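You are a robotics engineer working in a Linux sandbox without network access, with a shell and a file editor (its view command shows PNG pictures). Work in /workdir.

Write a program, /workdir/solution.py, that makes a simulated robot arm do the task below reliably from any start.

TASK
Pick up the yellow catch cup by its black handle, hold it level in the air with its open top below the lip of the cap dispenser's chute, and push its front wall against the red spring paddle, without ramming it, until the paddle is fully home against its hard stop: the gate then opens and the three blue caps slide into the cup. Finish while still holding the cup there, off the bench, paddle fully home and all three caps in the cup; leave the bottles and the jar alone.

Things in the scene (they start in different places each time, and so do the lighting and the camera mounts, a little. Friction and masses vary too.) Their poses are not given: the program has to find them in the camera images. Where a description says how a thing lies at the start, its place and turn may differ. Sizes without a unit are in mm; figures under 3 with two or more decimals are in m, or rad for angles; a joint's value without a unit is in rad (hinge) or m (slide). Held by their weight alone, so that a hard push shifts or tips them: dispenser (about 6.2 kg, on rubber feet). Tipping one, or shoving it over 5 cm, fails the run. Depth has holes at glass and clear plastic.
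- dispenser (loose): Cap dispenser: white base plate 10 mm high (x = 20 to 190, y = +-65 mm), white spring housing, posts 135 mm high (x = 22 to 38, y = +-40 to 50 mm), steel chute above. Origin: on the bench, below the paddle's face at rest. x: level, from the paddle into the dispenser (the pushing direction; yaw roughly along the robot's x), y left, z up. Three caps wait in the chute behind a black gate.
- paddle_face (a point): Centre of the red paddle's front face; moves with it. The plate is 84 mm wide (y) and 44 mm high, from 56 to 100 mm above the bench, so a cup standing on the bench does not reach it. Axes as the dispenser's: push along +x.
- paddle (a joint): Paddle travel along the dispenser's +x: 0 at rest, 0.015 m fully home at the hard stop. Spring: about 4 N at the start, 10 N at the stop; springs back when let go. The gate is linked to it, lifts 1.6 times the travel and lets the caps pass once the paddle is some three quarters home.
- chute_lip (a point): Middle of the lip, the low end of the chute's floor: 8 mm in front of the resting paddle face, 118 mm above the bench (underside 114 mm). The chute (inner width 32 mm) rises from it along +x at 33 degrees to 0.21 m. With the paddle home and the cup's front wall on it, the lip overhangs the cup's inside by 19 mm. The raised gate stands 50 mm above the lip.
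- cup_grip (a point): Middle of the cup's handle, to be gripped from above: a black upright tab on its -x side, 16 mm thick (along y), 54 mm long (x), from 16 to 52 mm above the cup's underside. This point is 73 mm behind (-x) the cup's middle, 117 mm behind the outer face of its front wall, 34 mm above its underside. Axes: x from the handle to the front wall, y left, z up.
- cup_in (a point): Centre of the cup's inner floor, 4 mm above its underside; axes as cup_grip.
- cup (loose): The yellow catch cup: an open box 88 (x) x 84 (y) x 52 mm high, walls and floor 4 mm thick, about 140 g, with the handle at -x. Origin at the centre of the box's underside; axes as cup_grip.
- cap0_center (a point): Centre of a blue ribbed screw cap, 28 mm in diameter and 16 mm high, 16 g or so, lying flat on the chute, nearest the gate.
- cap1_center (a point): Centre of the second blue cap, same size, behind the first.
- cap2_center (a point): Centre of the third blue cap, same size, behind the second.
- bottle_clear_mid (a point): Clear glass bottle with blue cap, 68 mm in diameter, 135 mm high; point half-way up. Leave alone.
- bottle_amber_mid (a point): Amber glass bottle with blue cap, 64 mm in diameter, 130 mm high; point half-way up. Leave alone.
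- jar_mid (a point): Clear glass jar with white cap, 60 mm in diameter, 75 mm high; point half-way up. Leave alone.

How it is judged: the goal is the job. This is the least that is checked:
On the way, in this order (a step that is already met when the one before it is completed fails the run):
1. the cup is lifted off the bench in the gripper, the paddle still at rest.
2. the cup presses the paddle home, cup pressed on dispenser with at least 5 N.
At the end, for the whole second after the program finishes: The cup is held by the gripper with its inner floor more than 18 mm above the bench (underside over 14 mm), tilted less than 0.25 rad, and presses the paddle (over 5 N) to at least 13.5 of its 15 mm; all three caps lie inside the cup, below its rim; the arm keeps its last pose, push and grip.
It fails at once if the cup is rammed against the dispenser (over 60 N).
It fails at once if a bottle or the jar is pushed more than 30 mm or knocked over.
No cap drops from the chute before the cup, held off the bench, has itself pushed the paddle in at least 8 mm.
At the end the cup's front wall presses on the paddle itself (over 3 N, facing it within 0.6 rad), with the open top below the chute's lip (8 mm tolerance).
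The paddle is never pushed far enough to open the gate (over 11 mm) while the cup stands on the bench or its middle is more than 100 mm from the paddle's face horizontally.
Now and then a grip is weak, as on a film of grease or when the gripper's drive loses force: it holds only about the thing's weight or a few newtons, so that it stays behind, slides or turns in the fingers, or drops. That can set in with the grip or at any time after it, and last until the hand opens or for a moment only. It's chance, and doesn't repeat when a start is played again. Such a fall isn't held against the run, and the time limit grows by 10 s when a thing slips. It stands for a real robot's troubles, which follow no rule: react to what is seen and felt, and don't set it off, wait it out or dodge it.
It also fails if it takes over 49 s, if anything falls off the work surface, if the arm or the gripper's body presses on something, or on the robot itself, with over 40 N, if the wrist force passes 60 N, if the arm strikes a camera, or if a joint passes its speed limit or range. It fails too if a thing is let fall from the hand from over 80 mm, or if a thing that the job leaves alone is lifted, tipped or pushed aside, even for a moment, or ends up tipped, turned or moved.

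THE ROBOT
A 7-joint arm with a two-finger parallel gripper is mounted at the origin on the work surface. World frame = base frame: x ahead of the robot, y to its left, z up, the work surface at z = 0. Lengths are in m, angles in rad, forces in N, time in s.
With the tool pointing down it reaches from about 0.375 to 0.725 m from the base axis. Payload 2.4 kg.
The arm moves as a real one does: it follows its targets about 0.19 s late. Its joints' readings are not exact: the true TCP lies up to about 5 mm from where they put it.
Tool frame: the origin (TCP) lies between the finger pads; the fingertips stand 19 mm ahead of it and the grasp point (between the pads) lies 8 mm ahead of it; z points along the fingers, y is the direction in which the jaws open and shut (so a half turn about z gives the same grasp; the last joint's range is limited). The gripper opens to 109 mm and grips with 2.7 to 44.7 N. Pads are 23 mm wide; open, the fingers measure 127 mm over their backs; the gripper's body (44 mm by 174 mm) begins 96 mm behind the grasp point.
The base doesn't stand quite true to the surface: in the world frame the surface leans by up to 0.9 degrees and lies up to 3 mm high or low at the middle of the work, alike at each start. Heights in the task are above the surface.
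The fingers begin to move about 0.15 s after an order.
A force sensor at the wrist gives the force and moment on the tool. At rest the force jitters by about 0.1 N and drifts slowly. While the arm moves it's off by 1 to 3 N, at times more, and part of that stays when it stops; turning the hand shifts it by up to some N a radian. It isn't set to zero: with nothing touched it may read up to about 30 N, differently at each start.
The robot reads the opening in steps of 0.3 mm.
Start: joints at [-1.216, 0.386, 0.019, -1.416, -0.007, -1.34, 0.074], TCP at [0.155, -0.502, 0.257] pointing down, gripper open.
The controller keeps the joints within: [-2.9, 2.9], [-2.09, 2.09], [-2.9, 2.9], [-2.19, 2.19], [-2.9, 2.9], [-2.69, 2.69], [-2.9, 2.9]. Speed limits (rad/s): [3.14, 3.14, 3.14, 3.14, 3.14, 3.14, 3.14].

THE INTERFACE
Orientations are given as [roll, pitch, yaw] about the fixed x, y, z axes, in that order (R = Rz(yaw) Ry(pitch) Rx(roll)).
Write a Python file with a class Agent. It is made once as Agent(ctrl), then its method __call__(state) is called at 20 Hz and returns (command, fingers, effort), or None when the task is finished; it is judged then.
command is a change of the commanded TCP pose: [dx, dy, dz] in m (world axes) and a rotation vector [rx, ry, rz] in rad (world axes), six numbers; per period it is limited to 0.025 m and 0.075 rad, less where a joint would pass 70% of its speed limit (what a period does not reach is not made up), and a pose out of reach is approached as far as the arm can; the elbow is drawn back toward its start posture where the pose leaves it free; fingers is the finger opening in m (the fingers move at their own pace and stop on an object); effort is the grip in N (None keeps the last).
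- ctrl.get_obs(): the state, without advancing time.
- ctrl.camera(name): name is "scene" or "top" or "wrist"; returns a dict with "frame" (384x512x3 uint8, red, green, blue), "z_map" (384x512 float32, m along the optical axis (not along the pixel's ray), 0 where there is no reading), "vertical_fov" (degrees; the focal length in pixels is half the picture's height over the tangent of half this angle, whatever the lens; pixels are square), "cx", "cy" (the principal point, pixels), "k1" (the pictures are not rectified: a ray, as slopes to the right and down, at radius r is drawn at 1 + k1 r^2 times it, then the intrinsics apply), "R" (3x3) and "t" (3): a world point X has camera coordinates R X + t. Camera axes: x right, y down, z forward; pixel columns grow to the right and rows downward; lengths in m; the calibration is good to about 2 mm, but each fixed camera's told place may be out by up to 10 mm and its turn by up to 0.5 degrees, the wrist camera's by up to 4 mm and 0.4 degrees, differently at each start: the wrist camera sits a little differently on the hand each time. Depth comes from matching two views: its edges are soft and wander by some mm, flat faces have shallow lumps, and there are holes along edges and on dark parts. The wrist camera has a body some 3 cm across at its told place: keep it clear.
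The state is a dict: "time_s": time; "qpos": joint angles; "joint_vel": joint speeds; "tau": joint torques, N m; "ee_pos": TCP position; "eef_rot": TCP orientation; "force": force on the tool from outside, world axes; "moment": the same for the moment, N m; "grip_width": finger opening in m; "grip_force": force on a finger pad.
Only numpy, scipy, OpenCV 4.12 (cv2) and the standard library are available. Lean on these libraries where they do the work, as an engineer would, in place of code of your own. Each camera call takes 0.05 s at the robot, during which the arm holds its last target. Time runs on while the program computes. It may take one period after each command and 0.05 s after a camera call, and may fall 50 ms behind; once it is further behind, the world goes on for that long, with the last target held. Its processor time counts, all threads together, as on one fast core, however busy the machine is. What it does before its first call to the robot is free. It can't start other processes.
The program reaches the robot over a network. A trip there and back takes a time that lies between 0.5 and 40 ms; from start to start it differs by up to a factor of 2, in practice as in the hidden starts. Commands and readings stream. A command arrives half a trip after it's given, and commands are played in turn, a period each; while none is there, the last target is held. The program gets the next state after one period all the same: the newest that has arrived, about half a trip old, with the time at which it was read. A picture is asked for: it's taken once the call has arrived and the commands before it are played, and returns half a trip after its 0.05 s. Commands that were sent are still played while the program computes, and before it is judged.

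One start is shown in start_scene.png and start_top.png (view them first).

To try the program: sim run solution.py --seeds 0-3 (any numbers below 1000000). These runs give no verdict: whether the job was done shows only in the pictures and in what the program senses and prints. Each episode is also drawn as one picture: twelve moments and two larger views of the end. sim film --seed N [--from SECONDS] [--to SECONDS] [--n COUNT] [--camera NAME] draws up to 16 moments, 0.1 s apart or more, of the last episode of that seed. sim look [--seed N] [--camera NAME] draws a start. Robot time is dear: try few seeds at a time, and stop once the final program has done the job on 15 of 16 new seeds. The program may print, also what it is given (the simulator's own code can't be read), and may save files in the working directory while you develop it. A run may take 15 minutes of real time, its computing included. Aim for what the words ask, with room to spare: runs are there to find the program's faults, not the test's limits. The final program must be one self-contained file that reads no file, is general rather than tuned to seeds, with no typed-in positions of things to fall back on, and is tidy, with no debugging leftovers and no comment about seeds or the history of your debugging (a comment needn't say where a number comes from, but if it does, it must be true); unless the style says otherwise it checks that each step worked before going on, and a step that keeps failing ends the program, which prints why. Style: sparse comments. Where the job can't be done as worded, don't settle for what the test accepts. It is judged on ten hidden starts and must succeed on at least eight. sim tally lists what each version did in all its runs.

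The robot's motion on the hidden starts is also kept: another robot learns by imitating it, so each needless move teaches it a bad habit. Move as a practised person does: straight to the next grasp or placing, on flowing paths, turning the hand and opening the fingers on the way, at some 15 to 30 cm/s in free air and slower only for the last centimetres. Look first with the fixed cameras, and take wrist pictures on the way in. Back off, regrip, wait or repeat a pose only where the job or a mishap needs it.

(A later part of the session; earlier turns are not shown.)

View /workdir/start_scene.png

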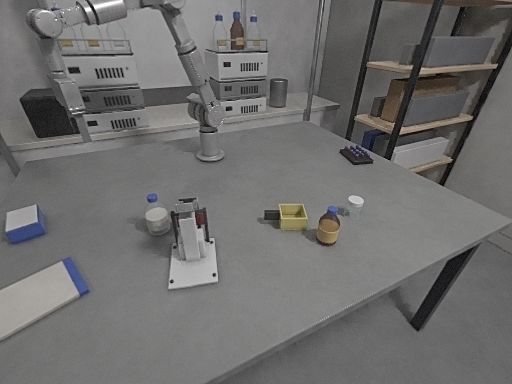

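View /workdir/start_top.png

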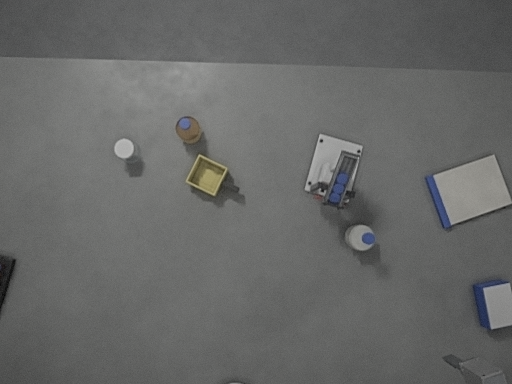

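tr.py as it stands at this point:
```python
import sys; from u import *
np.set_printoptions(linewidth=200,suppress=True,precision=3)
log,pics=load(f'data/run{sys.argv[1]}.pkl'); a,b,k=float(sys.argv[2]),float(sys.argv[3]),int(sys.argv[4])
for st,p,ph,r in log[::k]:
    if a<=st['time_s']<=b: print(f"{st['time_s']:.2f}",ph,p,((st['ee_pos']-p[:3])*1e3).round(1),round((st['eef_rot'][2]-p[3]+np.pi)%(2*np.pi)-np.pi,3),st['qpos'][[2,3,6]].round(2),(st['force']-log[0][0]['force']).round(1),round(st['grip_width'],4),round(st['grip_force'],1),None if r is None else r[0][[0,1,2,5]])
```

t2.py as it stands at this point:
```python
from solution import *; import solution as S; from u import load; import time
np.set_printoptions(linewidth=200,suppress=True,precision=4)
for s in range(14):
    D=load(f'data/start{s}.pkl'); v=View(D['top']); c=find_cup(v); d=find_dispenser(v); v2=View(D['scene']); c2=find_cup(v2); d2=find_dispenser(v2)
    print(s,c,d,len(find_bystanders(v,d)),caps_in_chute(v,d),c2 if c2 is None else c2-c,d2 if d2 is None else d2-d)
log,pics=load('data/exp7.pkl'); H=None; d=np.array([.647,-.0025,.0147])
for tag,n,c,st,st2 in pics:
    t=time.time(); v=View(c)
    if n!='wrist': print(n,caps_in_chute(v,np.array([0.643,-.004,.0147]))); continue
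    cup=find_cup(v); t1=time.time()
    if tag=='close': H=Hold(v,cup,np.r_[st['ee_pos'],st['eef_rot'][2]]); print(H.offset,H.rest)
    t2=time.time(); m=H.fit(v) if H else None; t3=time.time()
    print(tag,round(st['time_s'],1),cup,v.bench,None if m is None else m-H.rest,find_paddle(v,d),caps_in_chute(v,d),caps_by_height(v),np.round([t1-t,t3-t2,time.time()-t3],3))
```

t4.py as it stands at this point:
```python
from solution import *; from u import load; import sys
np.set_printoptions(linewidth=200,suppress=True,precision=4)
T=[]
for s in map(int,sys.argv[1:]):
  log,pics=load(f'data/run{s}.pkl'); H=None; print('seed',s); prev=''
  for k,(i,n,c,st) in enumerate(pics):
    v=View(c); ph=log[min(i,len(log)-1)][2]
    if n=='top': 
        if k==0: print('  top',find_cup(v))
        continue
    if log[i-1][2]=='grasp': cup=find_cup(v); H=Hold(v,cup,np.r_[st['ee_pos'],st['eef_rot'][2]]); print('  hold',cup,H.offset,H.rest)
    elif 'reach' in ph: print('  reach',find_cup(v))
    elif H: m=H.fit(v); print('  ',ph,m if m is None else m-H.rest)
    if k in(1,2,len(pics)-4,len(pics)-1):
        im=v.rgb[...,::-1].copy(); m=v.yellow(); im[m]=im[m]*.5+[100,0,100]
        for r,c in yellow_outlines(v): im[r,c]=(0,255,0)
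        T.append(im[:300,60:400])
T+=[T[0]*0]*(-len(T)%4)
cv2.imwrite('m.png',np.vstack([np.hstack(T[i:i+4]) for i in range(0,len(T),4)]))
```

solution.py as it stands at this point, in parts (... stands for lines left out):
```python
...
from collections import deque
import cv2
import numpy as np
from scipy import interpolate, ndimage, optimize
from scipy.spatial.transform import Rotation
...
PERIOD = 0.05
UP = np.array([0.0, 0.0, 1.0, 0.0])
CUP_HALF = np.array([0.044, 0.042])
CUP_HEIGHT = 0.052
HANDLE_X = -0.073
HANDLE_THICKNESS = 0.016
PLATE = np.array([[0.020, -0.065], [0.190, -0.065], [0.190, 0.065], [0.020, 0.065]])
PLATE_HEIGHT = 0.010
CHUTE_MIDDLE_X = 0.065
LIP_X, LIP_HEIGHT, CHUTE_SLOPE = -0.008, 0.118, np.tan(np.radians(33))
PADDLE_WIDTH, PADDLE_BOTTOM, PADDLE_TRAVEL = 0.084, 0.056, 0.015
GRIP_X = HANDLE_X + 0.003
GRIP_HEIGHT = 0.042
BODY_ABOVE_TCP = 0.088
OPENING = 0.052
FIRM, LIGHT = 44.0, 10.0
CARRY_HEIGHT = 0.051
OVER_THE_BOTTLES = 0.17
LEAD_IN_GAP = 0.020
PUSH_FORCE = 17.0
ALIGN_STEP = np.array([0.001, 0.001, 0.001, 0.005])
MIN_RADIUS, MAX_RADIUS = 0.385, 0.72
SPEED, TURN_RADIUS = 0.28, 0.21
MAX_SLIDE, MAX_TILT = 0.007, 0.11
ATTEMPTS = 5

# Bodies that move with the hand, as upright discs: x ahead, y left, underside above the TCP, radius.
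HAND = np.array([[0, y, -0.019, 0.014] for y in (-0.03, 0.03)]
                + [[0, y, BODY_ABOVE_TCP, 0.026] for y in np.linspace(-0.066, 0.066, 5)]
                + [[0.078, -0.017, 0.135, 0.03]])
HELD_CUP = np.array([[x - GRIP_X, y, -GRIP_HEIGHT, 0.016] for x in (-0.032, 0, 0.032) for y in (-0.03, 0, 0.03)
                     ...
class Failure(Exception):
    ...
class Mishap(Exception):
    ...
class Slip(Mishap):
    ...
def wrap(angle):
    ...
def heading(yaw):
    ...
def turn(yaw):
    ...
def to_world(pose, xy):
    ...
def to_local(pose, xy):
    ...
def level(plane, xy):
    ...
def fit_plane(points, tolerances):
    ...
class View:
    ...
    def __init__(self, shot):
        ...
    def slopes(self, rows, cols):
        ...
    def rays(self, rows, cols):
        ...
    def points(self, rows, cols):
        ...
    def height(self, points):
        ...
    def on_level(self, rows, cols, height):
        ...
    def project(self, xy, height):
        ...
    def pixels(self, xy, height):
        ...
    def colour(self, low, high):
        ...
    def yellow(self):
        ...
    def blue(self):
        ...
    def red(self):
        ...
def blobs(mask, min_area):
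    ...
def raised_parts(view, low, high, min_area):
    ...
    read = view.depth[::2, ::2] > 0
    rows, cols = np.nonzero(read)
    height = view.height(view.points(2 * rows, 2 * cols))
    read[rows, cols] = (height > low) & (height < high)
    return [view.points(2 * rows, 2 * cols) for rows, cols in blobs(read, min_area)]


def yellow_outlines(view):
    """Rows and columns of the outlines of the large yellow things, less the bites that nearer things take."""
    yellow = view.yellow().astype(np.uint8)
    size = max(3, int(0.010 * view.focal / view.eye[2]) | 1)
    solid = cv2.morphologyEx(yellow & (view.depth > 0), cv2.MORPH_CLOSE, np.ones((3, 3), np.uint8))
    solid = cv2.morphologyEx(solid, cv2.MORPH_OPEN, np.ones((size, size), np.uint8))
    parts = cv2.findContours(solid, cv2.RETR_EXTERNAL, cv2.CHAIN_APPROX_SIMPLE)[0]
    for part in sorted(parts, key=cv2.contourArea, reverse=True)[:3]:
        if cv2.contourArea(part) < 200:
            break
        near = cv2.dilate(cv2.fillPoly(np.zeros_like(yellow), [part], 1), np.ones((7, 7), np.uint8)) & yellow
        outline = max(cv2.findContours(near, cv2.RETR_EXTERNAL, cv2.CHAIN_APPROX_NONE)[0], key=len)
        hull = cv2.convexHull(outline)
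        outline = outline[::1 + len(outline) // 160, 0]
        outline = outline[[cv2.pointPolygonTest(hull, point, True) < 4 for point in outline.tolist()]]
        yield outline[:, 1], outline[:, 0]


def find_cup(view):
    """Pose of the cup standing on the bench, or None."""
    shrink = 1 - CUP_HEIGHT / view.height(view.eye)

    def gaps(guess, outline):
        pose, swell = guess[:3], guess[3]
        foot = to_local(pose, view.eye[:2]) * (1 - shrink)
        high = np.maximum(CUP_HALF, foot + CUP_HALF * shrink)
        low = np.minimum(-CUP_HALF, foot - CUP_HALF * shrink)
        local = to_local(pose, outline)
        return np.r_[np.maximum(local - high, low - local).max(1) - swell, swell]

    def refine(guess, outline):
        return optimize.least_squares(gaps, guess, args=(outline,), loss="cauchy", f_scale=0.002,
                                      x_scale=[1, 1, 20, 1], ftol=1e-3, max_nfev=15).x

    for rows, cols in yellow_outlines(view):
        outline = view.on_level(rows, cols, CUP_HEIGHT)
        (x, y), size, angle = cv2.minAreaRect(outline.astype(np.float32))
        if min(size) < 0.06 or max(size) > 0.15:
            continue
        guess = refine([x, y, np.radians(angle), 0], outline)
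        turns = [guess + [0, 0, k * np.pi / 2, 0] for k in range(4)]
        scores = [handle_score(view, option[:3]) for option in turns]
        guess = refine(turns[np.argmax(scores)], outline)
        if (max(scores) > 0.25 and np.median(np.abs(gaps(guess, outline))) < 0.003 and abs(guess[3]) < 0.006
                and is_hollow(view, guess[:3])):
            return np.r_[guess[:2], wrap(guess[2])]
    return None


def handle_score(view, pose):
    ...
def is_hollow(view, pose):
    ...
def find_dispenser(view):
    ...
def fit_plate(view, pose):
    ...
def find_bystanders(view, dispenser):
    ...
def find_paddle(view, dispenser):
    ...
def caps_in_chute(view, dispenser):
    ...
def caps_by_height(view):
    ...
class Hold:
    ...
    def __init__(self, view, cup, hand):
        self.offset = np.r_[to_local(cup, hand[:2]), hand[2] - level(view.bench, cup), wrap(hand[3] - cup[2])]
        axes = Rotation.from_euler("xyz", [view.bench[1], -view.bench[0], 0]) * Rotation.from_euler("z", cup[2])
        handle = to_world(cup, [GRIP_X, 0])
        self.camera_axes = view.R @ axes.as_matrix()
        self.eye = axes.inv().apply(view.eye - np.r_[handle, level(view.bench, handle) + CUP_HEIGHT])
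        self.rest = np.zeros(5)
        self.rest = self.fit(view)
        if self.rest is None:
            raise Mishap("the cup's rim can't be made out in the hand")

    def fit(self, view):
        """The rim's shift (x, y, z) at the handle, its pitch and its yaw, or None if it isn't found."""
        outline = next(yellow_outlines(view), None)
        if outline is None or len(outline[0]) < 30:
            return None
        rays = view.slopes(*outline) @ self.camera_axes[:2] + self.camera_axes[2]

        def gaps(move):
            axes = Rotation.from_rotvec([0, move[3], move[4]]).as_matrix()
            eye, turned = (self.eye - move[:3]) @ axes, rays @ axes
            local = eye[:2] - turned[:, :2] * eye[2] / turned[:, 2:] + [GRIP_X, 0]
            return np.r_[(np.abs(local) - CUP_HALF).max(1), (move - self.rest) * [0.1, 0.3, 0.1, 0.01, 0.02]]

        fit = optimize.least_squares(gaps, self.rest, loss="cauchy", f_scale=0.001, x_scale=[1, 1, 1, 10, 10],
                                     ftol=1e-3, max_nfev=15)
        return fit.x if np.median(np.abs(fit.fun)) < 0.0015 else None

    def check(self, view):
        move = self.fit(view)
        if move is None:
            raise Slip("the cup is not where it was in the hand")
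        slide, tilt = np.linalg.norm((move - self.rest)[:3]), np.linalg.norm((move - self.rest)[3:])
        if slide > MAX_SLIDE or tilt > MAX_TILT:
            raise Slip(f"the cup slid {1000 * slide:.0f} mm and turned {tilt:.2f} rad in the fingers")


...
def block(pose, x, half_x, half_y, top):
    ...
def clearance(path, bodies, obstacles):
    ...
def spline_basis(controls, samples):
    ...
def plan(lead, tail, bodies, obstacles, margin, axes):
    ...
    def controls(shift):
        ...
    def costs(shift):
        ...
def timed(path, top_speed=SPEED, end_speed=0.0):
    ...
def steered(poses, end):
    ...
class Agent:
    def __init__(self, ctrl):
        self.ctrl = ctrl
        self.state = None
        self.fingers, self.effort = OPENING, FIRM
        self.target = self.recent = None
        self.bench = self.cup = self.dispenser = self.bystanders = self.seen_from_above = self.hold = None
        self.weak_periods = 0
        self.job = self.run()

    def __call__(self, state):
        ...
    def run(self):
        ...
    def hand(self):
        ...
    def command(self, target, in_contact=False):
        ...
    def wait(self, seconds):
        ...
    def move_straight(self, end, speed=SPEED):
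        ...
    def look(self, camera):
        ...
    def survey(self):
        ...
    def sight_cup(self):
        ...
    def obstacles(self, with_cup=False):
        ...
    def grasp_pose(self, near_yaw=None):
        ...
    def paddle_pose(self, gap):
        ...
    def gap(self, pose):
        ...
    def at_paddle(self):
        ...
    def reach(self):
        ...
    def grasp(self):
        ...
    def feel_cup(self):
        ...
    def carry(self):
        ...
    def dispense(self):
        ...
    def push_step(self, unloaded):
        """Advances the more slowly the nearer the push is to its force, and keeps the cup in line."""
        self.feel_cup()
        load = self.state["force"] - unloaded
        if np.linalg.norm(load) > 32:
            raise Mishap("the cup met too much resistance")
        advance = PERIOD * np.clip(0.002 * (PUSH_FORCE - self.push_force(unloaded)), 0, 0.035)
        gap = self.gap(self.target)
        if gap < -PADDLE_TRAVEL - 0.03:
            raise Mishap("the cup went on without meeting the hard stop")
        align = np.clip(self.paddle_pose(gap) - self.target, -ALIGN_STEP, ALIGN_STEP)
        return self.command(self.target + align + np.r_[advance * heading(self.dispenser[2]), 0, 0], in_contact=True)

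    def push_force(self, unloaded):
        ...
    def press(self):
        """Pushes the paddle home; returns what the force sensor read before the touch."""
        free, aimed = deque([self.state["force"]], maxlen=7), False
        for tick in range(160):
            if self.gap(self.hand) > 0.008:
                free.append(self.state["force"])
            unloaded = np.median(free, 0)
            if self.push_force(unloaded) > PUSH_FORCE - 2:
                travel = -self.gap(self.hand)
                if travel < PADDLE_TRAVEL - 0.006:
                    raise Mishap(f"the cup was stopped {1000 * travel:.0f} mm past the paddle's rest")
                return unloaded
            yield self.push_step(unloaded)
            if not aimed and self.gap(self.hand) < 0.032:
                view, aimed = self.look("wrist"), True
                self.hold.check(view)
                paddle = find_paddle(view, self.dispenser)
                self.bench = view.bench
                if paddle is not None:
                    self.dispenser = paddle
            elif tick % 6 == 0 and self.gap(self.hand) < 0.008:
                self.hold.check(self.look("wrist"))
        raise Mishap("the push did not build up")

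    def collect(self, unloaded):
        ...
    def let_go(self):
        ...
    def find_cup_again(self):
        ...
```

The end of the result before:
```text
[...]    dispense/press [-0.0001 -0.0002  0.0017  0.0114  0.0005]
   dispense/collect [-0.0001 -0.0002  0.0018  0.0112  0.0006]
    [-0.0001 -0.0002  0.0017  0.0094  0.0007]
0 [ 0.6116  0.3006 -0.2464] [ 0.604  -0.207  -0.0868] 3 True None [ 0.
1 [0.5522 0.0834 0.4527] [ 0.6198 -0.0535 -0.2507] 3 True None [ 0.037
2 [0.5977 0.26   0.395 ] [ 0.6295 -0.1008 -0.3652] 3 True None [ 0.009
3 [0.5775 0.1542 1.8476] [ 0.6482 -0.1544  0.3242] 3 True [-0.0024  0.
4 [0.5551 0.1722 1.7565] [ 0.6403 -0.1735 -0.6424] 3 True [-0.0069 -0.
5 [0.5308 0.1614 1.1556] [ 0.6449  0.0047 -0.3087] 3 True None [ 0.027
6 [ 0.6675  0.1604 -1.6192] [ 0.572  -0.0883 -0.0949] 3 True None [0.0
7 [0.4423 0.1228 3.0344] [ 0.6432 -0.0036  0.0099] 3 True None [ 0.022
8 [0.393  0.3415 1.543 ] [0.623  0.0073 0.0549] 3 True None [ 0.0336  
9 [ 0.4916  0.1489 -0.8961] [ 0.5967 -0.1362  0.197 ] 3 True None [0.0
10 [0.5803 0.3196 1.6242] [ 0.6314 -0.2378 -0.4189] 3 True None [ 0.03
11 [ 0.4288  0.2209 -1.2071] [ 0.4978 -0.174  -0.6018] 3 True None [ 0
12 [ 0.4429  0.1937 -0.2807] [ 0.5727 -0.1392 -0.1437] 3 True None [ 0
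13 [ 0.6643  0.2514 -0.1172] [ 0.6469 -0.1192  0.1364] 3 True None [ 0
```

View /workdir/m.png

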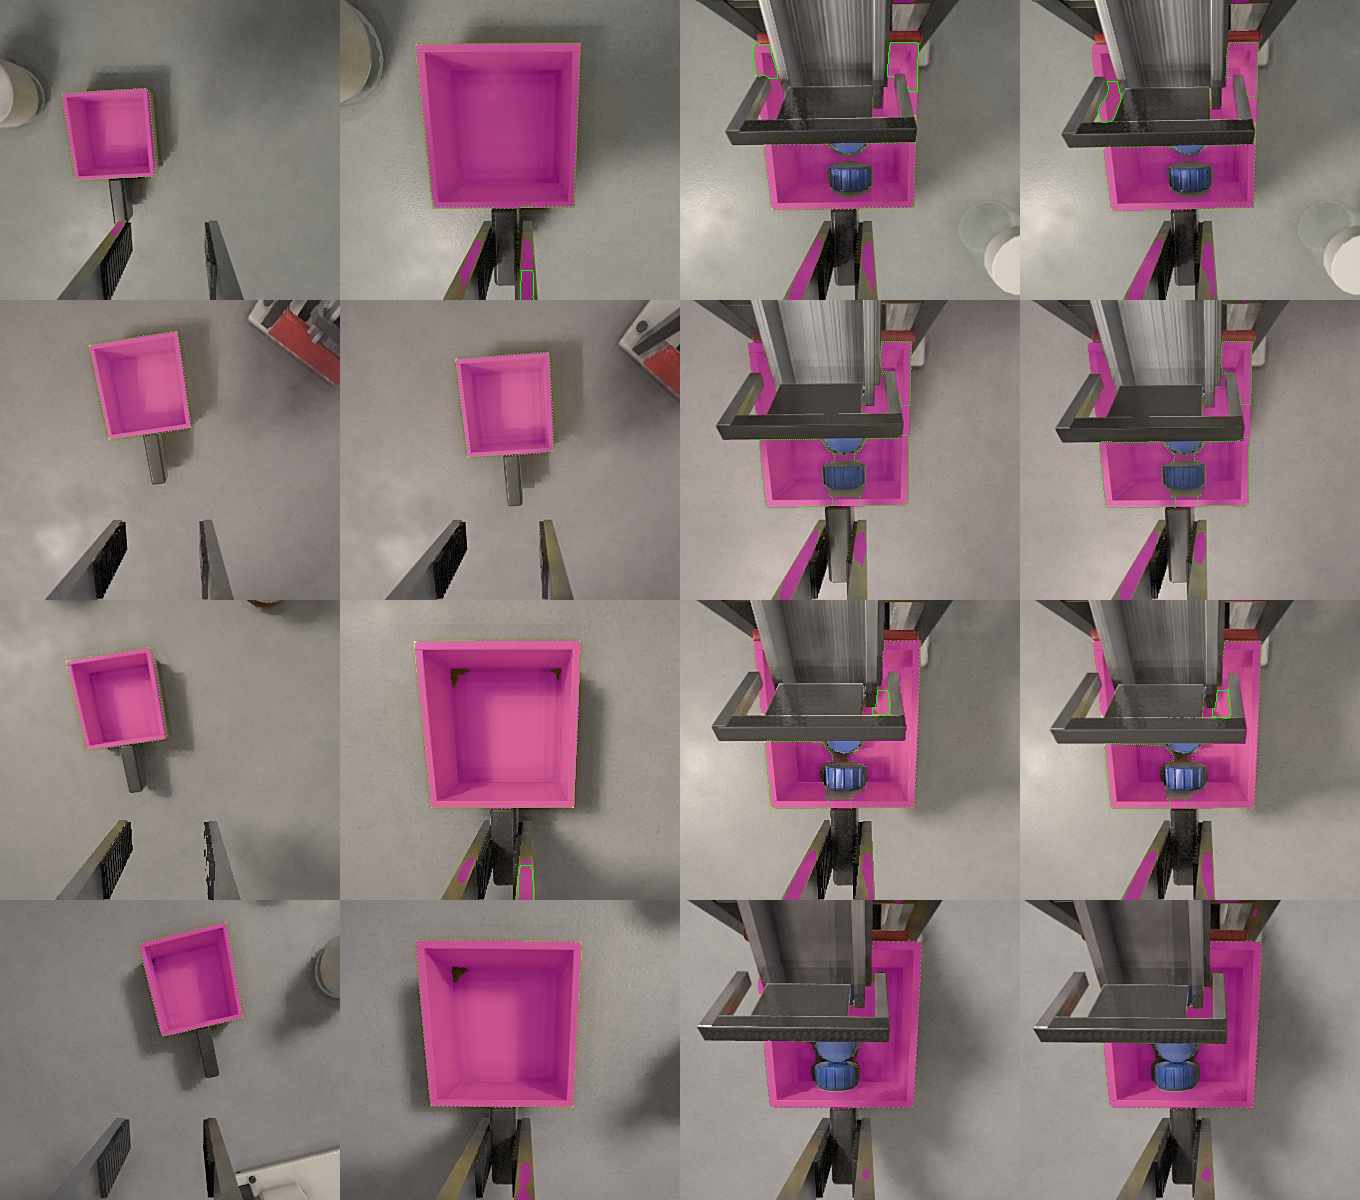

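```bash
cd /workdir; python3 tr.py 3 2.5 12 3 | cut -c1-200
```

```text
2.60 reach [ 0.454 -0.102  0.21   0.786] [-31.9 -39.3   6.8] -0.197 [ 0.35 -1.78 -0.74] [-0.1 -0.1 -1.7] 0.052 0.0 [ 0.006  0.008 -0.001  0.044]
2.75 reach [ 0.473 -0.077  0.207  0.919] [-31.9 -40.    7.1] -0.201 [ 0.37 -1.76 -0.79] [ 0.4 -0.6 -0.2] 0.052 0.0 [ 0.006  0.008 -0.001  0.045]
2.90 reach [ 0.492 -0.052  0.204  1.053] [-31.4 -39.6   7.4] -0.201 [ 0.39 -1.74 -0.85] [-1.5 -0.2 -2. ] 0.052 0.0 [ 0.006  0.008 -0.001  0.045]
3.05 reach [ 0.51  -0.028  0.2    1.189] [-31.2 -39.4   7.9] -0.203 [ 0.41 -1.71 -0.92] [-1.1 -1.5 -0.5] 0.052 0.0 [ 0.006  0.008 -0.001  0.045]
3.20 reach [ 0.528 -0.004  0.195  1.326] [-30.9 -39.1   8.8] -0.204 [ 0.42 -1.67 -0.99] [-0.7 -0.7 -0.5] 0.052 0.0 [ 0.006  0.008 -0.002  0.046]
3.35 reach [0.546 0.02  0.189 1.463] [-30.6 -38.9  10.8] -0.205 [ 0.44 -1.63 -1.06] [-0.7 -1.3 -1.2] 0.052 0.0 [ 0.006  0.008 -0.002  0.046]
3.50 reach [0.564 0.043 0.18  1.598] [-30.1 -38.3  14.8] -0.204 [ 0.46 -1.59 -1.14] [-1.2 -1.2 -0.3] 0.052 0.0 [ 0.006  0.008 -0.004  0.045]
3.65 reach [0.579 0.064 0.165 1.721] [-28.  -35.6  22.8] -0.19 [ 0.47 -1.54 -1.22] [ 0.4 -1.3  0.5] 0.052 0.0 [ 0.005  0.006 -0.006  0.037]
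3.86 reach [0.589 0.078 0.139 1.799] [-15.6 -19.6  29.7] -0.1 [ 0.48 -1.5  -1.32] [-0.3  1.  -1.6] 0.052 0.0 [ 0.003  0.004 -0.009  0.02 ]
4.01 reach [0.593 0.086 0.111 1.831] [ -9.7 -14.3  41.8] -0.06 [ 0.48 -1.49 -1.37] [ 0.2 -1.1  0.8] 0.052 0.0 [ 0.001  0.002 -0.009  0.007]
4.16 reach [0.594 0.091 0.088 1.843] [-2.8 -9.9 41.2] -0.028 [ 0.46 -1.49 -1.39] [ 1.2 -0.2 -0.5] 0.052 0.0 [ 0.     0.001 -0.007  0.003]
4.31 reach [0.594 0.093 0.07  1.847] [-0.5 -5.9 33.9] -0.009 [ 0.44 -1.51 -1.4 ] [ 0.2 -1.  -0.3] 0.052 0.0 [ 0.     0.    -0.005  0.001]
4.46 reach [0.595 0.093 0.058 1.847] [ 0.3 -2.5 24.9] 0.0 [ 0.41 -1.52 -1.41] [-1.  -0.4  0.1] 0.052 0.0 [ 0.     0.    -0.003  0.   ]
4.61 reach [0.595 0.093 0.052 1.847] [ 0.1 -1.9 14.6] 0.002 [ 0.38 -1.53 -1.41] [-0.  -0.1 -0.3] 0.052 0.0 [ 0.     0.    -0.001  0.   ]
4.76 grasp [0.595 0.093 0.05  1.847] [-0.1 -2.   7.5] 0.002 [ 0.36 -1.54 -1.42] [-0.6  0.  -1. ] 0.052 0.0 [0. 0. 0. 0.]
4.91 grasp [0.595 0.093 0.05  1.847] [-0.3 -2.1  2.9] 0.001 [ 0.34 -1.54 -1.43] [-0.7  0.2 -0.8] 0.052 0.0 [0. 0. 0. 0.]
5.06 grasp [0.595 0.093 0.05  1.847] [-1.5 -2.3  1. ] 0.001 [ 0.32 -1.54 -1.44] [ 0.  -0.6 -0.5] 0.036 0.0 [0. 0. 0. 0.]
5.21 carry [0.594 0.093 0.052 1.847] [-0.8 -1.9 -1. ] -0.001 [ 0.31 -1.53 -1.45] [-0.1 -0.2 -1.8] 0.0158 43.7 [-0.    -0.     0.002 -0.   ]
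5.41 carry [0.594 0.092 0.061 1.844] [ -0.9  -1.5 -10.3] 0.005 [ 0.29 -1.53 -1.46] [-0.2 -0.5 -1.7] 0.0158 43.7 [-0.    -0.     0.005 -0.002]
5.56 carry [0.59  0.085 0.082 1.812] [  2.7   5.3 -27. ] 0.034 [ 0.28 -1.52 -1.47] [ 0.6 -0.5 -2.8] 0.0158 43.7 [-0.002 -0.004  0.007 -0.016]
5.71 carry [0.58  0.066 0.096 1.723] [ 11.3  23.6 -25.1] 0.108 [ 0.27 -1.51 -1.47] [-0.7  2.2 -0.1] 0.0158 43.7 [-0.004 -0.008  0.004 -0.036]
5.86 carry [0.566 0.039 0.1   1.597] [ 21.   37.5 -10. ] 0.173 [ 0.24 -1.51 -1.45] [ 0.6  0.2 -1.3] 0.0158 43.7 [-0.005 -0.009  0.    -0.043]
6.06 carry [0.551 0.011 0.1   1.469] [18.6 33.2  0.3] 0.169 [ 0.19 -1.55 -1.4 ] [-1.1 -1.4 -0.6] 0.0158 43.7 [-0.005 -0.009 -0.    -0.043]
6.21 carry [ 0.537 -0.016  0.1    1.339] [21.9 40.4  1.3] 0.192 [ 0.15 -1.59 -1.35] [-1.1  0.  -0.7] 0.0158 43.7 [-0.005 -0.009 -0.    -0.043]
6.36 carry [ 0.524 -0.044  0.1    1.209] [21.3 41.   1.7] 0.203 [ 0.1  -1.63 -1.3 ] [ 0.1  1.4 -2.4] 0.0158 43.7 [-0.004 -0.009 -0.    -0.044]
6.51 carry [ 0.511 -0.071  0.1    1.075] [19.5 41.1  1.8] 0.208 [ 0.06 -1.66 -1.24] [-0.9 -1.  -1.2] 0.0158 43.7 [-0.004 -0.009 -0.    -0.045]
6.66 carry [ 0.5   -0.099  0.1    0.938] [17.3 41.   1.8] 0.213 [ 0.01 -1.68 -1.19] [-0.3  1.8 -2.6] 0.0158 43.7 [-0.003 -0.009 -0.    -0.046]
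6.81 carry [ 0.492 -0.125  0.1    0.797] [13.8 40.2  1.8] 0.22 [-0.03 -1.7  -1.13] [ 0.2 -0.  -1.7] 0.0158 43.7 [-0.002 -0.009 -0.    -0.047]
6.96 carry [ 0.488 -0.148  0.099  0.665] [ 8.7 36.3  2.3] 0.212 [-0.07 -1.71 -1.07] [-0.3  1.1 -1.7] 0.0158 43.7 [-0.001 -0.007 -0.    -0.042]
7.17 carry [ 0.487 -0.167  0.099  0.549] [ 0.4 24.   3.1] 0.163 [-0.11 -1.7  -0.99] [-0.9 -0.3 -2.3] 0.0158 43.7 [-0.    -0.006 -0.    -0.037]
7.32 carry [ 0.488 -0.182  0.099  0.451] [-2.1 24.3  3.1] 0.161 [-0.13 -1.69 -0.93] [-0.8  0.3 -1.5] 0.0158 43.7 [ 0.001 -0.005 -0.    -0.031]
7.47 carry [ 0.493 -0.192  0.099  0.373] [-7.3 17.8  3.1] 0.135 [-0.15 -1.67 -0.87] [ 0.1  0.3 -1.1] 0.0158 43.7 [ 0.002 -0.003 -0.    -0.023]
7.62 carry [ 0.505 -0.194  0.099  0.336] [-17.    5.8   3.1] 0.082 [-0.16 -1.64 -0.81] [-0.8 -0.1 -2. ] 0.0158 43.7 [ 0.005  0.001 -0.    -0.006]
7.77 carry [ 0.516 -0.191  0.099  0.333] [-19.7  -5.3   3.2] 0.022 [-0.16 -1.61 -0.76] [-0.7 -0.6 -1.7] 0.0158 43.7 [ 0.003  0.001 -0.    -0.   ]
7.92 dispense/press [ 0.523 -0.19   0.098  0.338] [-14.3  -5.6   3.5] -0.005 [-0.15 -1.58 -0.72] [-0.7 -0.4 -1.1] 0.0158 43.7 [ 0.003 -0.    -0.001  0.005]
8.12 dispense/press [ 0.529 -0.19   0.098  0.347] [-9.1 -0.2  2.6] -0.004 [-0.14 -1.55 -0.71] [-0.1 -1.  -1.2] 0.0158 43.7 [0.002 0.001 0.    0.   ]
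8.27 dispense/press [ 0.534 -0.189  0.098  0.347] [-7.9 -2.   1.6] 0.003 [-0.13 -1.54 -0.71] [-0.6 -0.  -1.2] 0.0158 43.7 [0.002 0.001 0.    0.   ]
8.42 dispense/press [ 0.538 -0.187  0.098  0.347] [-7.6 -3.4  1.3] 0.003 [-0.12 -1.52 -0.7 ] [-0.6 -0.8 -2. ] 0.0158 43.7 [0.002 0.001 0.    0.   ]
8.57 dispense/press [ 0.543 -0.185  0.098  0.347] [-7.8 -4.2  1.2] 0.002 [-0.11 -1.51 -0.69] [ 0.  0. -2.] 0.0158 43.7 [0.002 0.001 0.    0.   ]
8.77 dispense/press [ 0.548 -0.183  0.098  0.347] [-7.3 -4.2  1.2] 0.0 [-0.1  -1.5  -0.67] [-1.9  0.1 -1.2] 0.0158 43.7 [0.001 0.001 0.    0.   ]
8.92 dispense/press [ 0.552 -0.182  0.098  0.347] [-10.   -7.    0.6] -0.007 [-0.09 -1.49 -0.66] [-4.7 -0.3 -1.7] 0.0158 43.7 [0.001 0.    0.    0.   ]
9.12 dispense/press [ 0.555 -0.181  0.098  0.347] [-9.3 -8.3  0.7] -0.007 [-0.08 -1.48 -0.65] [-6.3 -1.6 -1.3] 0.0158 43.7 [0.001 0.    0.    0.   ]
9.28 dispense/press [ 0.558 -0.18   0.098  0.347] [-10.   -8.7   0.8] -0.007 [-0.08 -1.47 -0.65] [-8.2 -1.3 -0.8] 0.0158 43.7 [0.001 0.    0.    0.   ]
9.47 dispense/press [ 0.561 -0.179  0.098  0.347] [-10.3  -9.3   0.7] -0.008 [-0.07 -1.46 -0.64] [-8.8 -1.5 -1.3] 0.0158 43.7 [0.001 0.    0.    0.   ]
9.62 dispense/press [ 0.563 -0.178  0.098  0.347] [-10.9  -9.6   0.6] -0.008 [-0.07 -1.45 -0.63] [-9.3 -0.9 -0.5] 0.0158 43.7 [0.001 0.    0.    0.   ]
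9.82 dispense/press [ 0.565 -0.177  0.098  0.347] [-10.8  -9.7   0.6] -0.008 [-0.06 -1.45 -0.63] [-10.2  -1.   -0.1] 0.0158 43.7 [0.001 0.    0.    0.   ]
9.97 dispense/press [ 0.567 -0.177  0.098  0.347] [-11.4 -10.2   0.3] -0.008 [-0.06 -1.44 -0.62] [-11.5  -2.3  -1.3] 0.0158 43.7 [0.001 0.    0.    0.   ]
10.18 dispense/press [ 0.569 -0.176  0.098  0.347] [-11.7 -10.7   0.1] -0.008 [-0.05 -1.44 -0.62] [-12.1  -1.9  -0.9] 0.0158 43.7 [0.001 0.    0.    0.   ]
10.33 dispense/press [ 0.57  -0.176  0.098  0.347] [-12.7 -11.1   0. ] -0.007 [-0.05 -1.44 -0.61] [-14.6  -2.1   0.3] 0.0158 43.7 [0. 0. 0. 0.]
10.53 dispense/collect [ 0.57  -0.176  0.098  0.347] [-12.9 -11.4   0. ] -0.007 [-0.04 -1.43 -0.61] [-16.9  -1.9   1.4] 0.0158 43.7 [0. 0. 0. 0.]
10.79 dispense/collect [ 0.571 -0.175  0.098  0.347] [-13.1 -12.1  -0.2] -0.008 [-0.04 -1.43 -0.61] [-17.2  -2.4   0.4] 0.0158 43.7 [0. 0. 0. 0.]
10.94  [ 0.571 -0.175  0.098  0.347] [-13.2 -12.1  -0.3] -0.008 [-0.04 -1.43 -0.61] [-17.3  -2.8   1. ] 0.0158 43.7 None
```

```bash
cd /workdir; python3 - <<'E'
s=open('solution.py').read()
a=s.index('def yellow_outlines'); b=s.index('def find_cup(')
s=s[:a]+'''def outline_of(mask):
    """Rows and columns along the outside of a convex thing, leaving out the bites that nearer things take."""
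    contours = cv2.findContours(mask.astype(np.uint8), cv2.RETR_EXTERNAL, cv2.CHAIN_APPROX_NONE)[0]
    contours = [contour for contour in contours if len(contour) > 30]
    if not contours:
        return np.zeros((2, 0), int)
    points = np.concatenate(contours)
    hull = cv2.convexHull(points)
    points = points[::1 + len(points) // 240, 0]
    return points[[cv2.pointPolygonTest(hull, point, True) < 3 for point in points.tolist()]].T[::-1]


def yellow_things(view):
    """Masks of the largest yellow things; glass, which has no depth, is left out."""
    yellow = view.yellow()
    solid = cv2.morphologyEx((yellow & (view.depth > 0)).astype(np.uint8), cv2.MORPH_CLOSE, np.ones((5, 5)))
    solid = cv2.morphologyEx(solid, cv2.MORPH_OPEN, np.ones((3, 3)))
    parts = cv2.findContours(solid, cv2.RETR_EXTERNAL, cv2.CHAIN_APPROX_SIMPLE)[0]
    for hull in sorted(map(cv2.convexHull, parts), key=cv2.contourArea, reverse=True)[:3]:
        if cv2.contourArea(hull) > 200:
            yield yellow & (cv2.dilate(cv2.fillConvexPoly(np.zeros_like(solid), hull, 1), np.ones((5, 5))) > 0)


'''+s[b:]
s=s.replace('''    for rows, cols in yellow_outlines(view):
        outline = view.on_level(rows, cols, CUP_HEIGHT)
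''','''    for mask in yellow_things(view):
        outline = view.on_level(*outline_of(mask), CUP_HEIGHT)
        if len(outline) < 30:
            continue
''')
s=s.replace('''        self.rest = np.zeros(5)
''','''        window = (CUP_HALF + 0.009) * [[1, 1], [1, -1], [-1, -1], [-1, 1]]
        window = view.project(to_world(cup, window), CUP_HEIGHT).astype(np.int32)
        self.window = cv2.fillConvexPoly(np.zeros(view.depth.shape, np.uint8), window, 1) > 0
        self.rest = np.zeros(5)
''')
s=s.replace('''        outline = next(yellow_outlines(view), None)
        if outline is None or len(outline[0]) < 30:
            return None
        rays = view.slopes(*outline) @''','''        rows, cols = outline_of(view.yellow() & self.window)
        if len(rows) < 30:
            return None
        rays = view.slopes(rows, cols) @''')
s=s.replace('''        align = np.clip(self.paddle_pose(gap) - self.target, -ALIGN_STEP, ALIGN_STEP)
''','''        aim = self.paddle_pose(gap)
        if self.push_force(unloaded) > 2:
            # Under load the arm also gives way sideways; lean against that.
            self.lean = np.clip(self.lean - 0.15 * to_local(aim, self.hand[:2])[1], -0.012, 0.012)
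        aim[:2] = to_world(aim, [0, self.lean])
        align = np.clip(aim - self.target, -ALIGN_STEP, ALIGN_STEP)
''')
s=s.replace("        self.weak_periods = 0\n        self.job","        self.weak_periods, self.lean = 0, 0.0\n        self.job")
a=s.index("        free, aimed = deque"); b=s.index('        raise Mishap("the push did not build up")')
s=s[:a]+'''        free = deque([self.state["force"]], maxlen=7)
        paddle, next_look, self.lean = None, 0, 0.0
        for tick in range(160):
            gap = self.gap(self.hand)
            if gap > 0.008:
                free.append(self.state["force"])
            unloaded = np.median(free, 0)
            if self.push_force(unloaded) > PUSH_FORCE - 2:
                if -gap < PADDLE_TRAVEL - (0.012 if paddle is None else 0.006):
                    raise Mishap(f"the cup was stopped {-1000 * gap:.0f} mm past the paddle's rest")
                return unloaded
            yield self.push_step(unloaded)
            if gap < 0.03 and tick >= next_look:
                view = self.look("wrist")
                self.hold.check(view)
                next_look = tick + 8
                if paddle is None and gap > 0.008:
                    paddle, self.bench = find_paddle(view, self.dispenser), view.bench
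                    if paddle is None:
                        next_look = tick + 3
                    else:
                        self.dispenser = paddle
'''+s[b:]
open('solution.py','w').write(s)
E
sed -i 's/for r,c in yellow_outlines(v): im\[r,c\]=(0,255,0)/r,c=outline_of(m\&H.window if H else next(yellow_things(v))); im[r,c]=(0,255,0)/' t4.py; python3 t4.py 0 1 2 3; python3 t2.py | cut -c1-130
```

```text
seed 0
  top [ 0.6116  0.3006 -0.2464]
  reach [ 0.6025  0.3008 -0.2435]
  hold [ 0.6022  0.2981 -0.2344] [-0.0726  0.0004  0.0429 -0.0081] [-0.0003  0.0002 -0.0027 -0.0224 -0.0011]
   carry [ 0.      0.0002  0.0003 -0.0007 -0.0024]
   carry [ 0.0001  0.0002  0.0017  0.0135 -0.0015]
   dispense/press [ 0.0001  0.0002  0.0008  0.0092 -0.0003]
   dispense/press [ 0.0003  0.0001  0.0008  0.0101 -0.0001]
   dispense/press [-0.0003  0.0002  0.0001  0.0037 -0.0002]
   dispense/press [-0.0001  0.0003  0.0015  0.0143  0.0023]
   dispense/press [0.     0.0002 0.0022 0.0154 0.0054]
   dispense/press [0.     0.     0.0034 0.0211 0.0073]
   dispense/press [-0.0002  0.0001  0.0027  0.0146  0.0086]
   dispense/collect [-0.0004  0.0002  0.0023  0.0054  0.0109]
    [-0.0003  0.0002  0.0029  0.009   0.011 ]
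seed 1
  top [0.5522 0.0834 0.4527]
  reach [0.5575 0.0728 0.4594]
  reach [0.5576 0.0728 0.4573]
  reach [0.5576 0.073  0.46  ]
  reach [0.5577 0.0732 0.4583]
  hold [0.5587 0.0731 0.4863] [-0.0758 -0.0033  0.043   0.0004] [-0.0004  0.0004 -0.0042 -0.0267 -0.0017]
   let_go [0.     0.     0.0003 0.0055 0.0005]
  reach [0.5552 0.0393 0.2649]
  hold [0.5555 0.0387 0.2829] [-0.0738 -0.0034  0.0434 -0.01  ] [-0.0003  0.0004 -0.0035 -0.0209 -0.0014]
   carry [ 0.0001 -0.0002  0.001   0.0136  0.0019]
   dispense/press [-0.     -0.0001  0.0023  0.0331 -0.0016]
   dispense/press [ 0.0005 -0.0003  0.0035  0.039   0.    ]
   dispense/press [-0.     -0.0001  0.0032  0.0449  0.0017]
   dispense/press [-0.     -0.0002  0.0031  0.0483  0.0029]
   dispense/press [-0.     -0.0003  0.0045  0.0492  0.0032]
   dispense/press [-0.0001 -0.0003  0.0043  0.0417  0.0034]
   dispense/collect [-0.0004 -0.0003  0.0041  0.0304  0.0015]
    [-0.0004 -0.0004  0.0041  0.0284  0.0023]
seed 2
  top [0.5977 0.26   0.395 ]
  reach [0.5856 0.2583 0.4026]
  hold [0.5862 0.2565 0.4   ] [-0.073  -0.0003  0.0419 -0.001 ] [ 0.0002 -0.0001  0.0009  0.0102  0.001 ]
   carry [ 0.0001  0.0001  0.0002  0.007  -0.0007]
   carry [-0.      0.     -0.0005 -0.0016 -0.0004]
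   dispense/press [-0.0002  0.0002 -0.0011 -0.0063 -0.0019]
   dispense/press [ 0.0002 -0.     -0.0001 -0.0001  0.    ]
   dispense/press [-0.0003  0.0001 -0.001  -0.0023 -0.0014]
   dispense/press [-0.0001  0.0001  0.0002  0.0147 -0.002 ]
   dispense/press [-0.0001 -0.0001  0.      0.0051  0.0002]
   dispense/press [-0.0002 -0.0004  0.0004  0.0048  0.0044]
   dispense/collect [-0.0003 -0.0003  0.0004 -0.0006  0.0021]
    [-0.0003 -0.0002  0.0005 -0.      0.0017]
seed 3
  top [0.5775 0.1542 1.8476]
  reach [0.5756 0.161  1.8503]
  hold [0.5733 0.1613 1.8384] [-0.0733 -0.001   0.0418  0.008 ] [0.0001 0.     0.0004 0.0114 0.0007]
   carry [ 0.     -0.      0.      0.0005  0.0003]
   carry [-0.0002  0.0002 -0.0007 -0.0115 -0.0029]
   dispense/press [-0.0004  0.0001 -0.0007 -0.0114 -0.0034]
   dispense/press [ 0.0007 -0.0005  0.0023  0.014   0.0043]
   dispense/press [-0.0001 -0.0001  0.0008  0.0073  0.0009]
   dispense/press [-0.      0.      0.001   0.0102 -0.0012]
   dispense/press [-0.0002  0.0001  0.0005  0.0024 -0.0014]
   dispense/press [-0.0002 -0.      0.0012  0.0063 -0.0008]
   dispense/press [-0.0003 -0.0001  0.0011  0.0015  0.0005]
   dispense/collect [-0.0002 -0.0002  0.0014  0.0058  0.0011]
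    [-0.0003 -0.0002  0.0013  0.004   0.0013]
0 [ 0.6116  0.3006 -0.2464] [ 0.604  -0.207  -0.0868] 3 True None [ 0.0189 -0.0052  0.0028]
1 [0.5522 0.0834 0.4527] [ 0.6198 -0.0535 -0.2507] 3 True None [ 0.0379 -0.0224 -0.0014]
2 [0.5977 0.26   0.395 ] [ 0.6295 -0.1008 -0.3652] 3 True None [ 0.0091 -0.005   0.0067]
3 [0.5775 0.1542 1.8476] [ 0.6482 -0.1544  0.3242] 3 True None [0.0035 0.0058 0.0081]
4 [0.5551 0.1722 1.7565] [ 0.6403 -0.1735 -0.6424] 3 True [-0.0069 -0.0012  0.0407] [ 0.0252 -0.0168  0.013 ]
5 [0.5308 0.1614 1.1556] [ 0.6449  0.0047 -0.3087] 3 True None [ 0.0273 -0.013   0.0158]
6 [ 0.6675  0.1604 -1.6192] [ 0.572  -0.0883 -0.0949] 3 True None [0.0369 0.0007 0.0006]
7 [0.4423 0.1228 3.0344] [ 0.6432 -0.0036  0.0099] 3 True None [ 0.0229  0.0074 -0.0136]
8 [0.393  0.3414 1.5433] [0.623  0.0073 0.0549] 3 True None [ 0.0336  0.0058 -0.0107]
9 [ 0.4916  0.1489 -0.8961] [ 0.5967 -0.1362  0.197 ] 3 True None [0.0118 0.0028 0.0121]
10 [0.5803 0.3196 1.6242] [ 0.6314 -0.2378 -0.4189] 3 True None [ 0.0319 -0.0062  0.0034]
11 [ 0.4288  0.2209 -1.2071] [ 0.4978 -0.174  -0.6018] 3 True None [ 0.0272 -0.0218  0.0041]
12 [ 0.4429  0.1937 -0.2807] [ 0.5727 -0.1392 -0.1437] 3 True None [ 0.0277 -0.0097 -0.0041]
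13 [ 0.6643  0.2514 -0.1172] [ 0.6469 -0.1192  0.1364] 3 True None [ 0.0202 -0.0003 -0.0125]
top True
arc 1.6 None [-0.0111  0.0056  0.0095] None None False (np.False_, np.False_) [0.005 0.    0.005]
arc 2.1 None [-0.0092  0.0032  0.0087] None None False (np.False_, np.False_) [0.006 0.    0.003]
arc 2.6 None [-0.0059  0.0023  0.0078] None None False (np.False_, np.False_) [0.005 0.    0.002]
arc 3.4 [0.4425 0.123  3.0301] [-0.0002  0.0054  0.0065] None None True (np.False_, np.False_) [0.019 0.    0.005]
down 8.5 [0.4439 0.1226 3.0343] [0.0011 0.0096 0.0062] None None False (np.False_, np.False_) [0.015 0.    0.006]
down 9.6 [0.4437 0.1228 3.0321] [0.0011 0.0102 0.0062] None None False (np.False_, np.False_) [0.015 0.    0.003]
down 11.3 [0.4435 0.1231 3.0355] [-0.0001  0.01    0.0068] None None False (np.False_, np.False_) [0.018 0.    0.003]
[-0.07   -0.0023  0.042   0.0039] [0.0002 0.     0.0003 0.0155 0.0011]
close 12.5 [0.4436 0.1208 3.0314] [-0.0001  0.0102  0.0068] [ 0.     -0.      0.      0.0003  0.    ] None False (np.False_, np.Fa
lift 13.8 None [0.0012 0.0105 0.006 ] [ 0.0001 -0.      0.0006  0.0061  0.0001] None False (np.False_, np.False_) [0.021 0.004 0.0
carry 15.6 None [-0.0018  0.0062  0.0077] [-0.0001  0.0002 -0.0005 -0.0104 -0.0013] None False (np.False_, np.False_) [0.018 0.005
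carry 16.7 None [-0.0077  0.008   0.0102] [-0.0003 -0.0001 -0.0004 -0.0172 -0.0008] [ 0.6462 -0.0013  0.029 ] False (np.False_, np
carry 17.9 None [-0.0086  0.0095  0.0106] [-0.0002 -0.     -0.0005 -0.0183 -0.001 ] None False (np.False_, np.False_) [0.014 0.005
near 19.3 None [-0.0084  0.0091  0.0107] [-0.0004 -0.     -0.0004 -0.0192 -0.0013] [0.6477 0.0019 0.0262] False (np.False_, np.Fal
top True
scene False
push 20.7 None [-0.0081  0.0086  0.0106] [-0.0005 -0.     -0.0004 -0.0215 -0.0021] None False (np.False_, np.False_) [0.016 0.008 
push 22.0 None [-0.0085  0.0085  0.0109] [-0.     -0.0002  0.0013 -0.0069  0.0001] None True (np.False_, np.False_) [0.018 0.006 0
push 23.3 None [-0.0083  0.0083  0.0109] [ 0.      0.      0.0025  0.0202 -0.0014] None True (np.False_, np.False_) [0.021 0.006 0
hold 24.9 None [-0.008   0.0081  0.0107] [-0.0003 -0.0002  0.002   0.0017  0.0079] None False (np.True_, np.False_) [0.018 0.006 0
hold 25.2 None [-0.0082  0.0082  0.0108] [-0.0004 -0.0003  0.0023  0.0044  0.0099] None False (np.True_, np.False_) [0.018 0.006 0
hold 25.6 None [-0.0084  0.0082  0.0109] [-0.0004 -0.0003  0.0024  0.0058  0.01  ] None False (np.True_, np.False_) [0.019 0.005 0
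hold 25.9 None [-0.0081  0.0082  0.0108] [-0.0004 -0.0004  0.0022  0.0018  0.0104] None False (np.True_, np.False_) [0.016 0.006 0
```

```bash
cd /workdir; python3 - <<'E'
s=open('solution.py').read()
s=s.replace('''        slide, tilt = np.linalg.norm((move - self.rest)[:3]), np.linalg.norm((move - self.rest)[3:])
        if slide > MAX_SLIDE or tilt > MAX_TILT:
            raise Slip(f"the cup slid {1000 * slide:.0f} mm''','''        slide, tilt = (move - self.rest)[:3], np.linalg.norm((move - self.rest)[3:])
        if (np.abs(slide) > MAX_SLIDE).any() or tilt > MAX_TILT:
            raise Slip(f"the cup slid {1000 * np.linalg.norm(slide):.0f} mm''').replace("MAX_SLIDE, MAX_TILT = 0.007, 0.11","MAX_SLIDE, MAX_TILT = np.array([0.005, 0.005, 0.009]), 0.11")
open('solution.py','w').write(s)
E
for s in $(seq 14 61); do echo $s $(sim look --seed $s --camera top); done > looks.txt; python3 - <<'E'
import cv2,numpy as np
I=[]
for l in open('looks.txt'):
    s,_,f=l.split(); im=cv2.imread(f)[80:320,70:420].copy(); cv2.putText(im,s,(300,30),0,.9,(0,255,0),2); I.append(cv2.resize(im,None,fx=.9,fy=.9))
cv2.imwrite('m.png',np.vstack([np.hstack(I[i:i+6]) for i in range(0,48,6)]))
E
```

View /workdir/m.png

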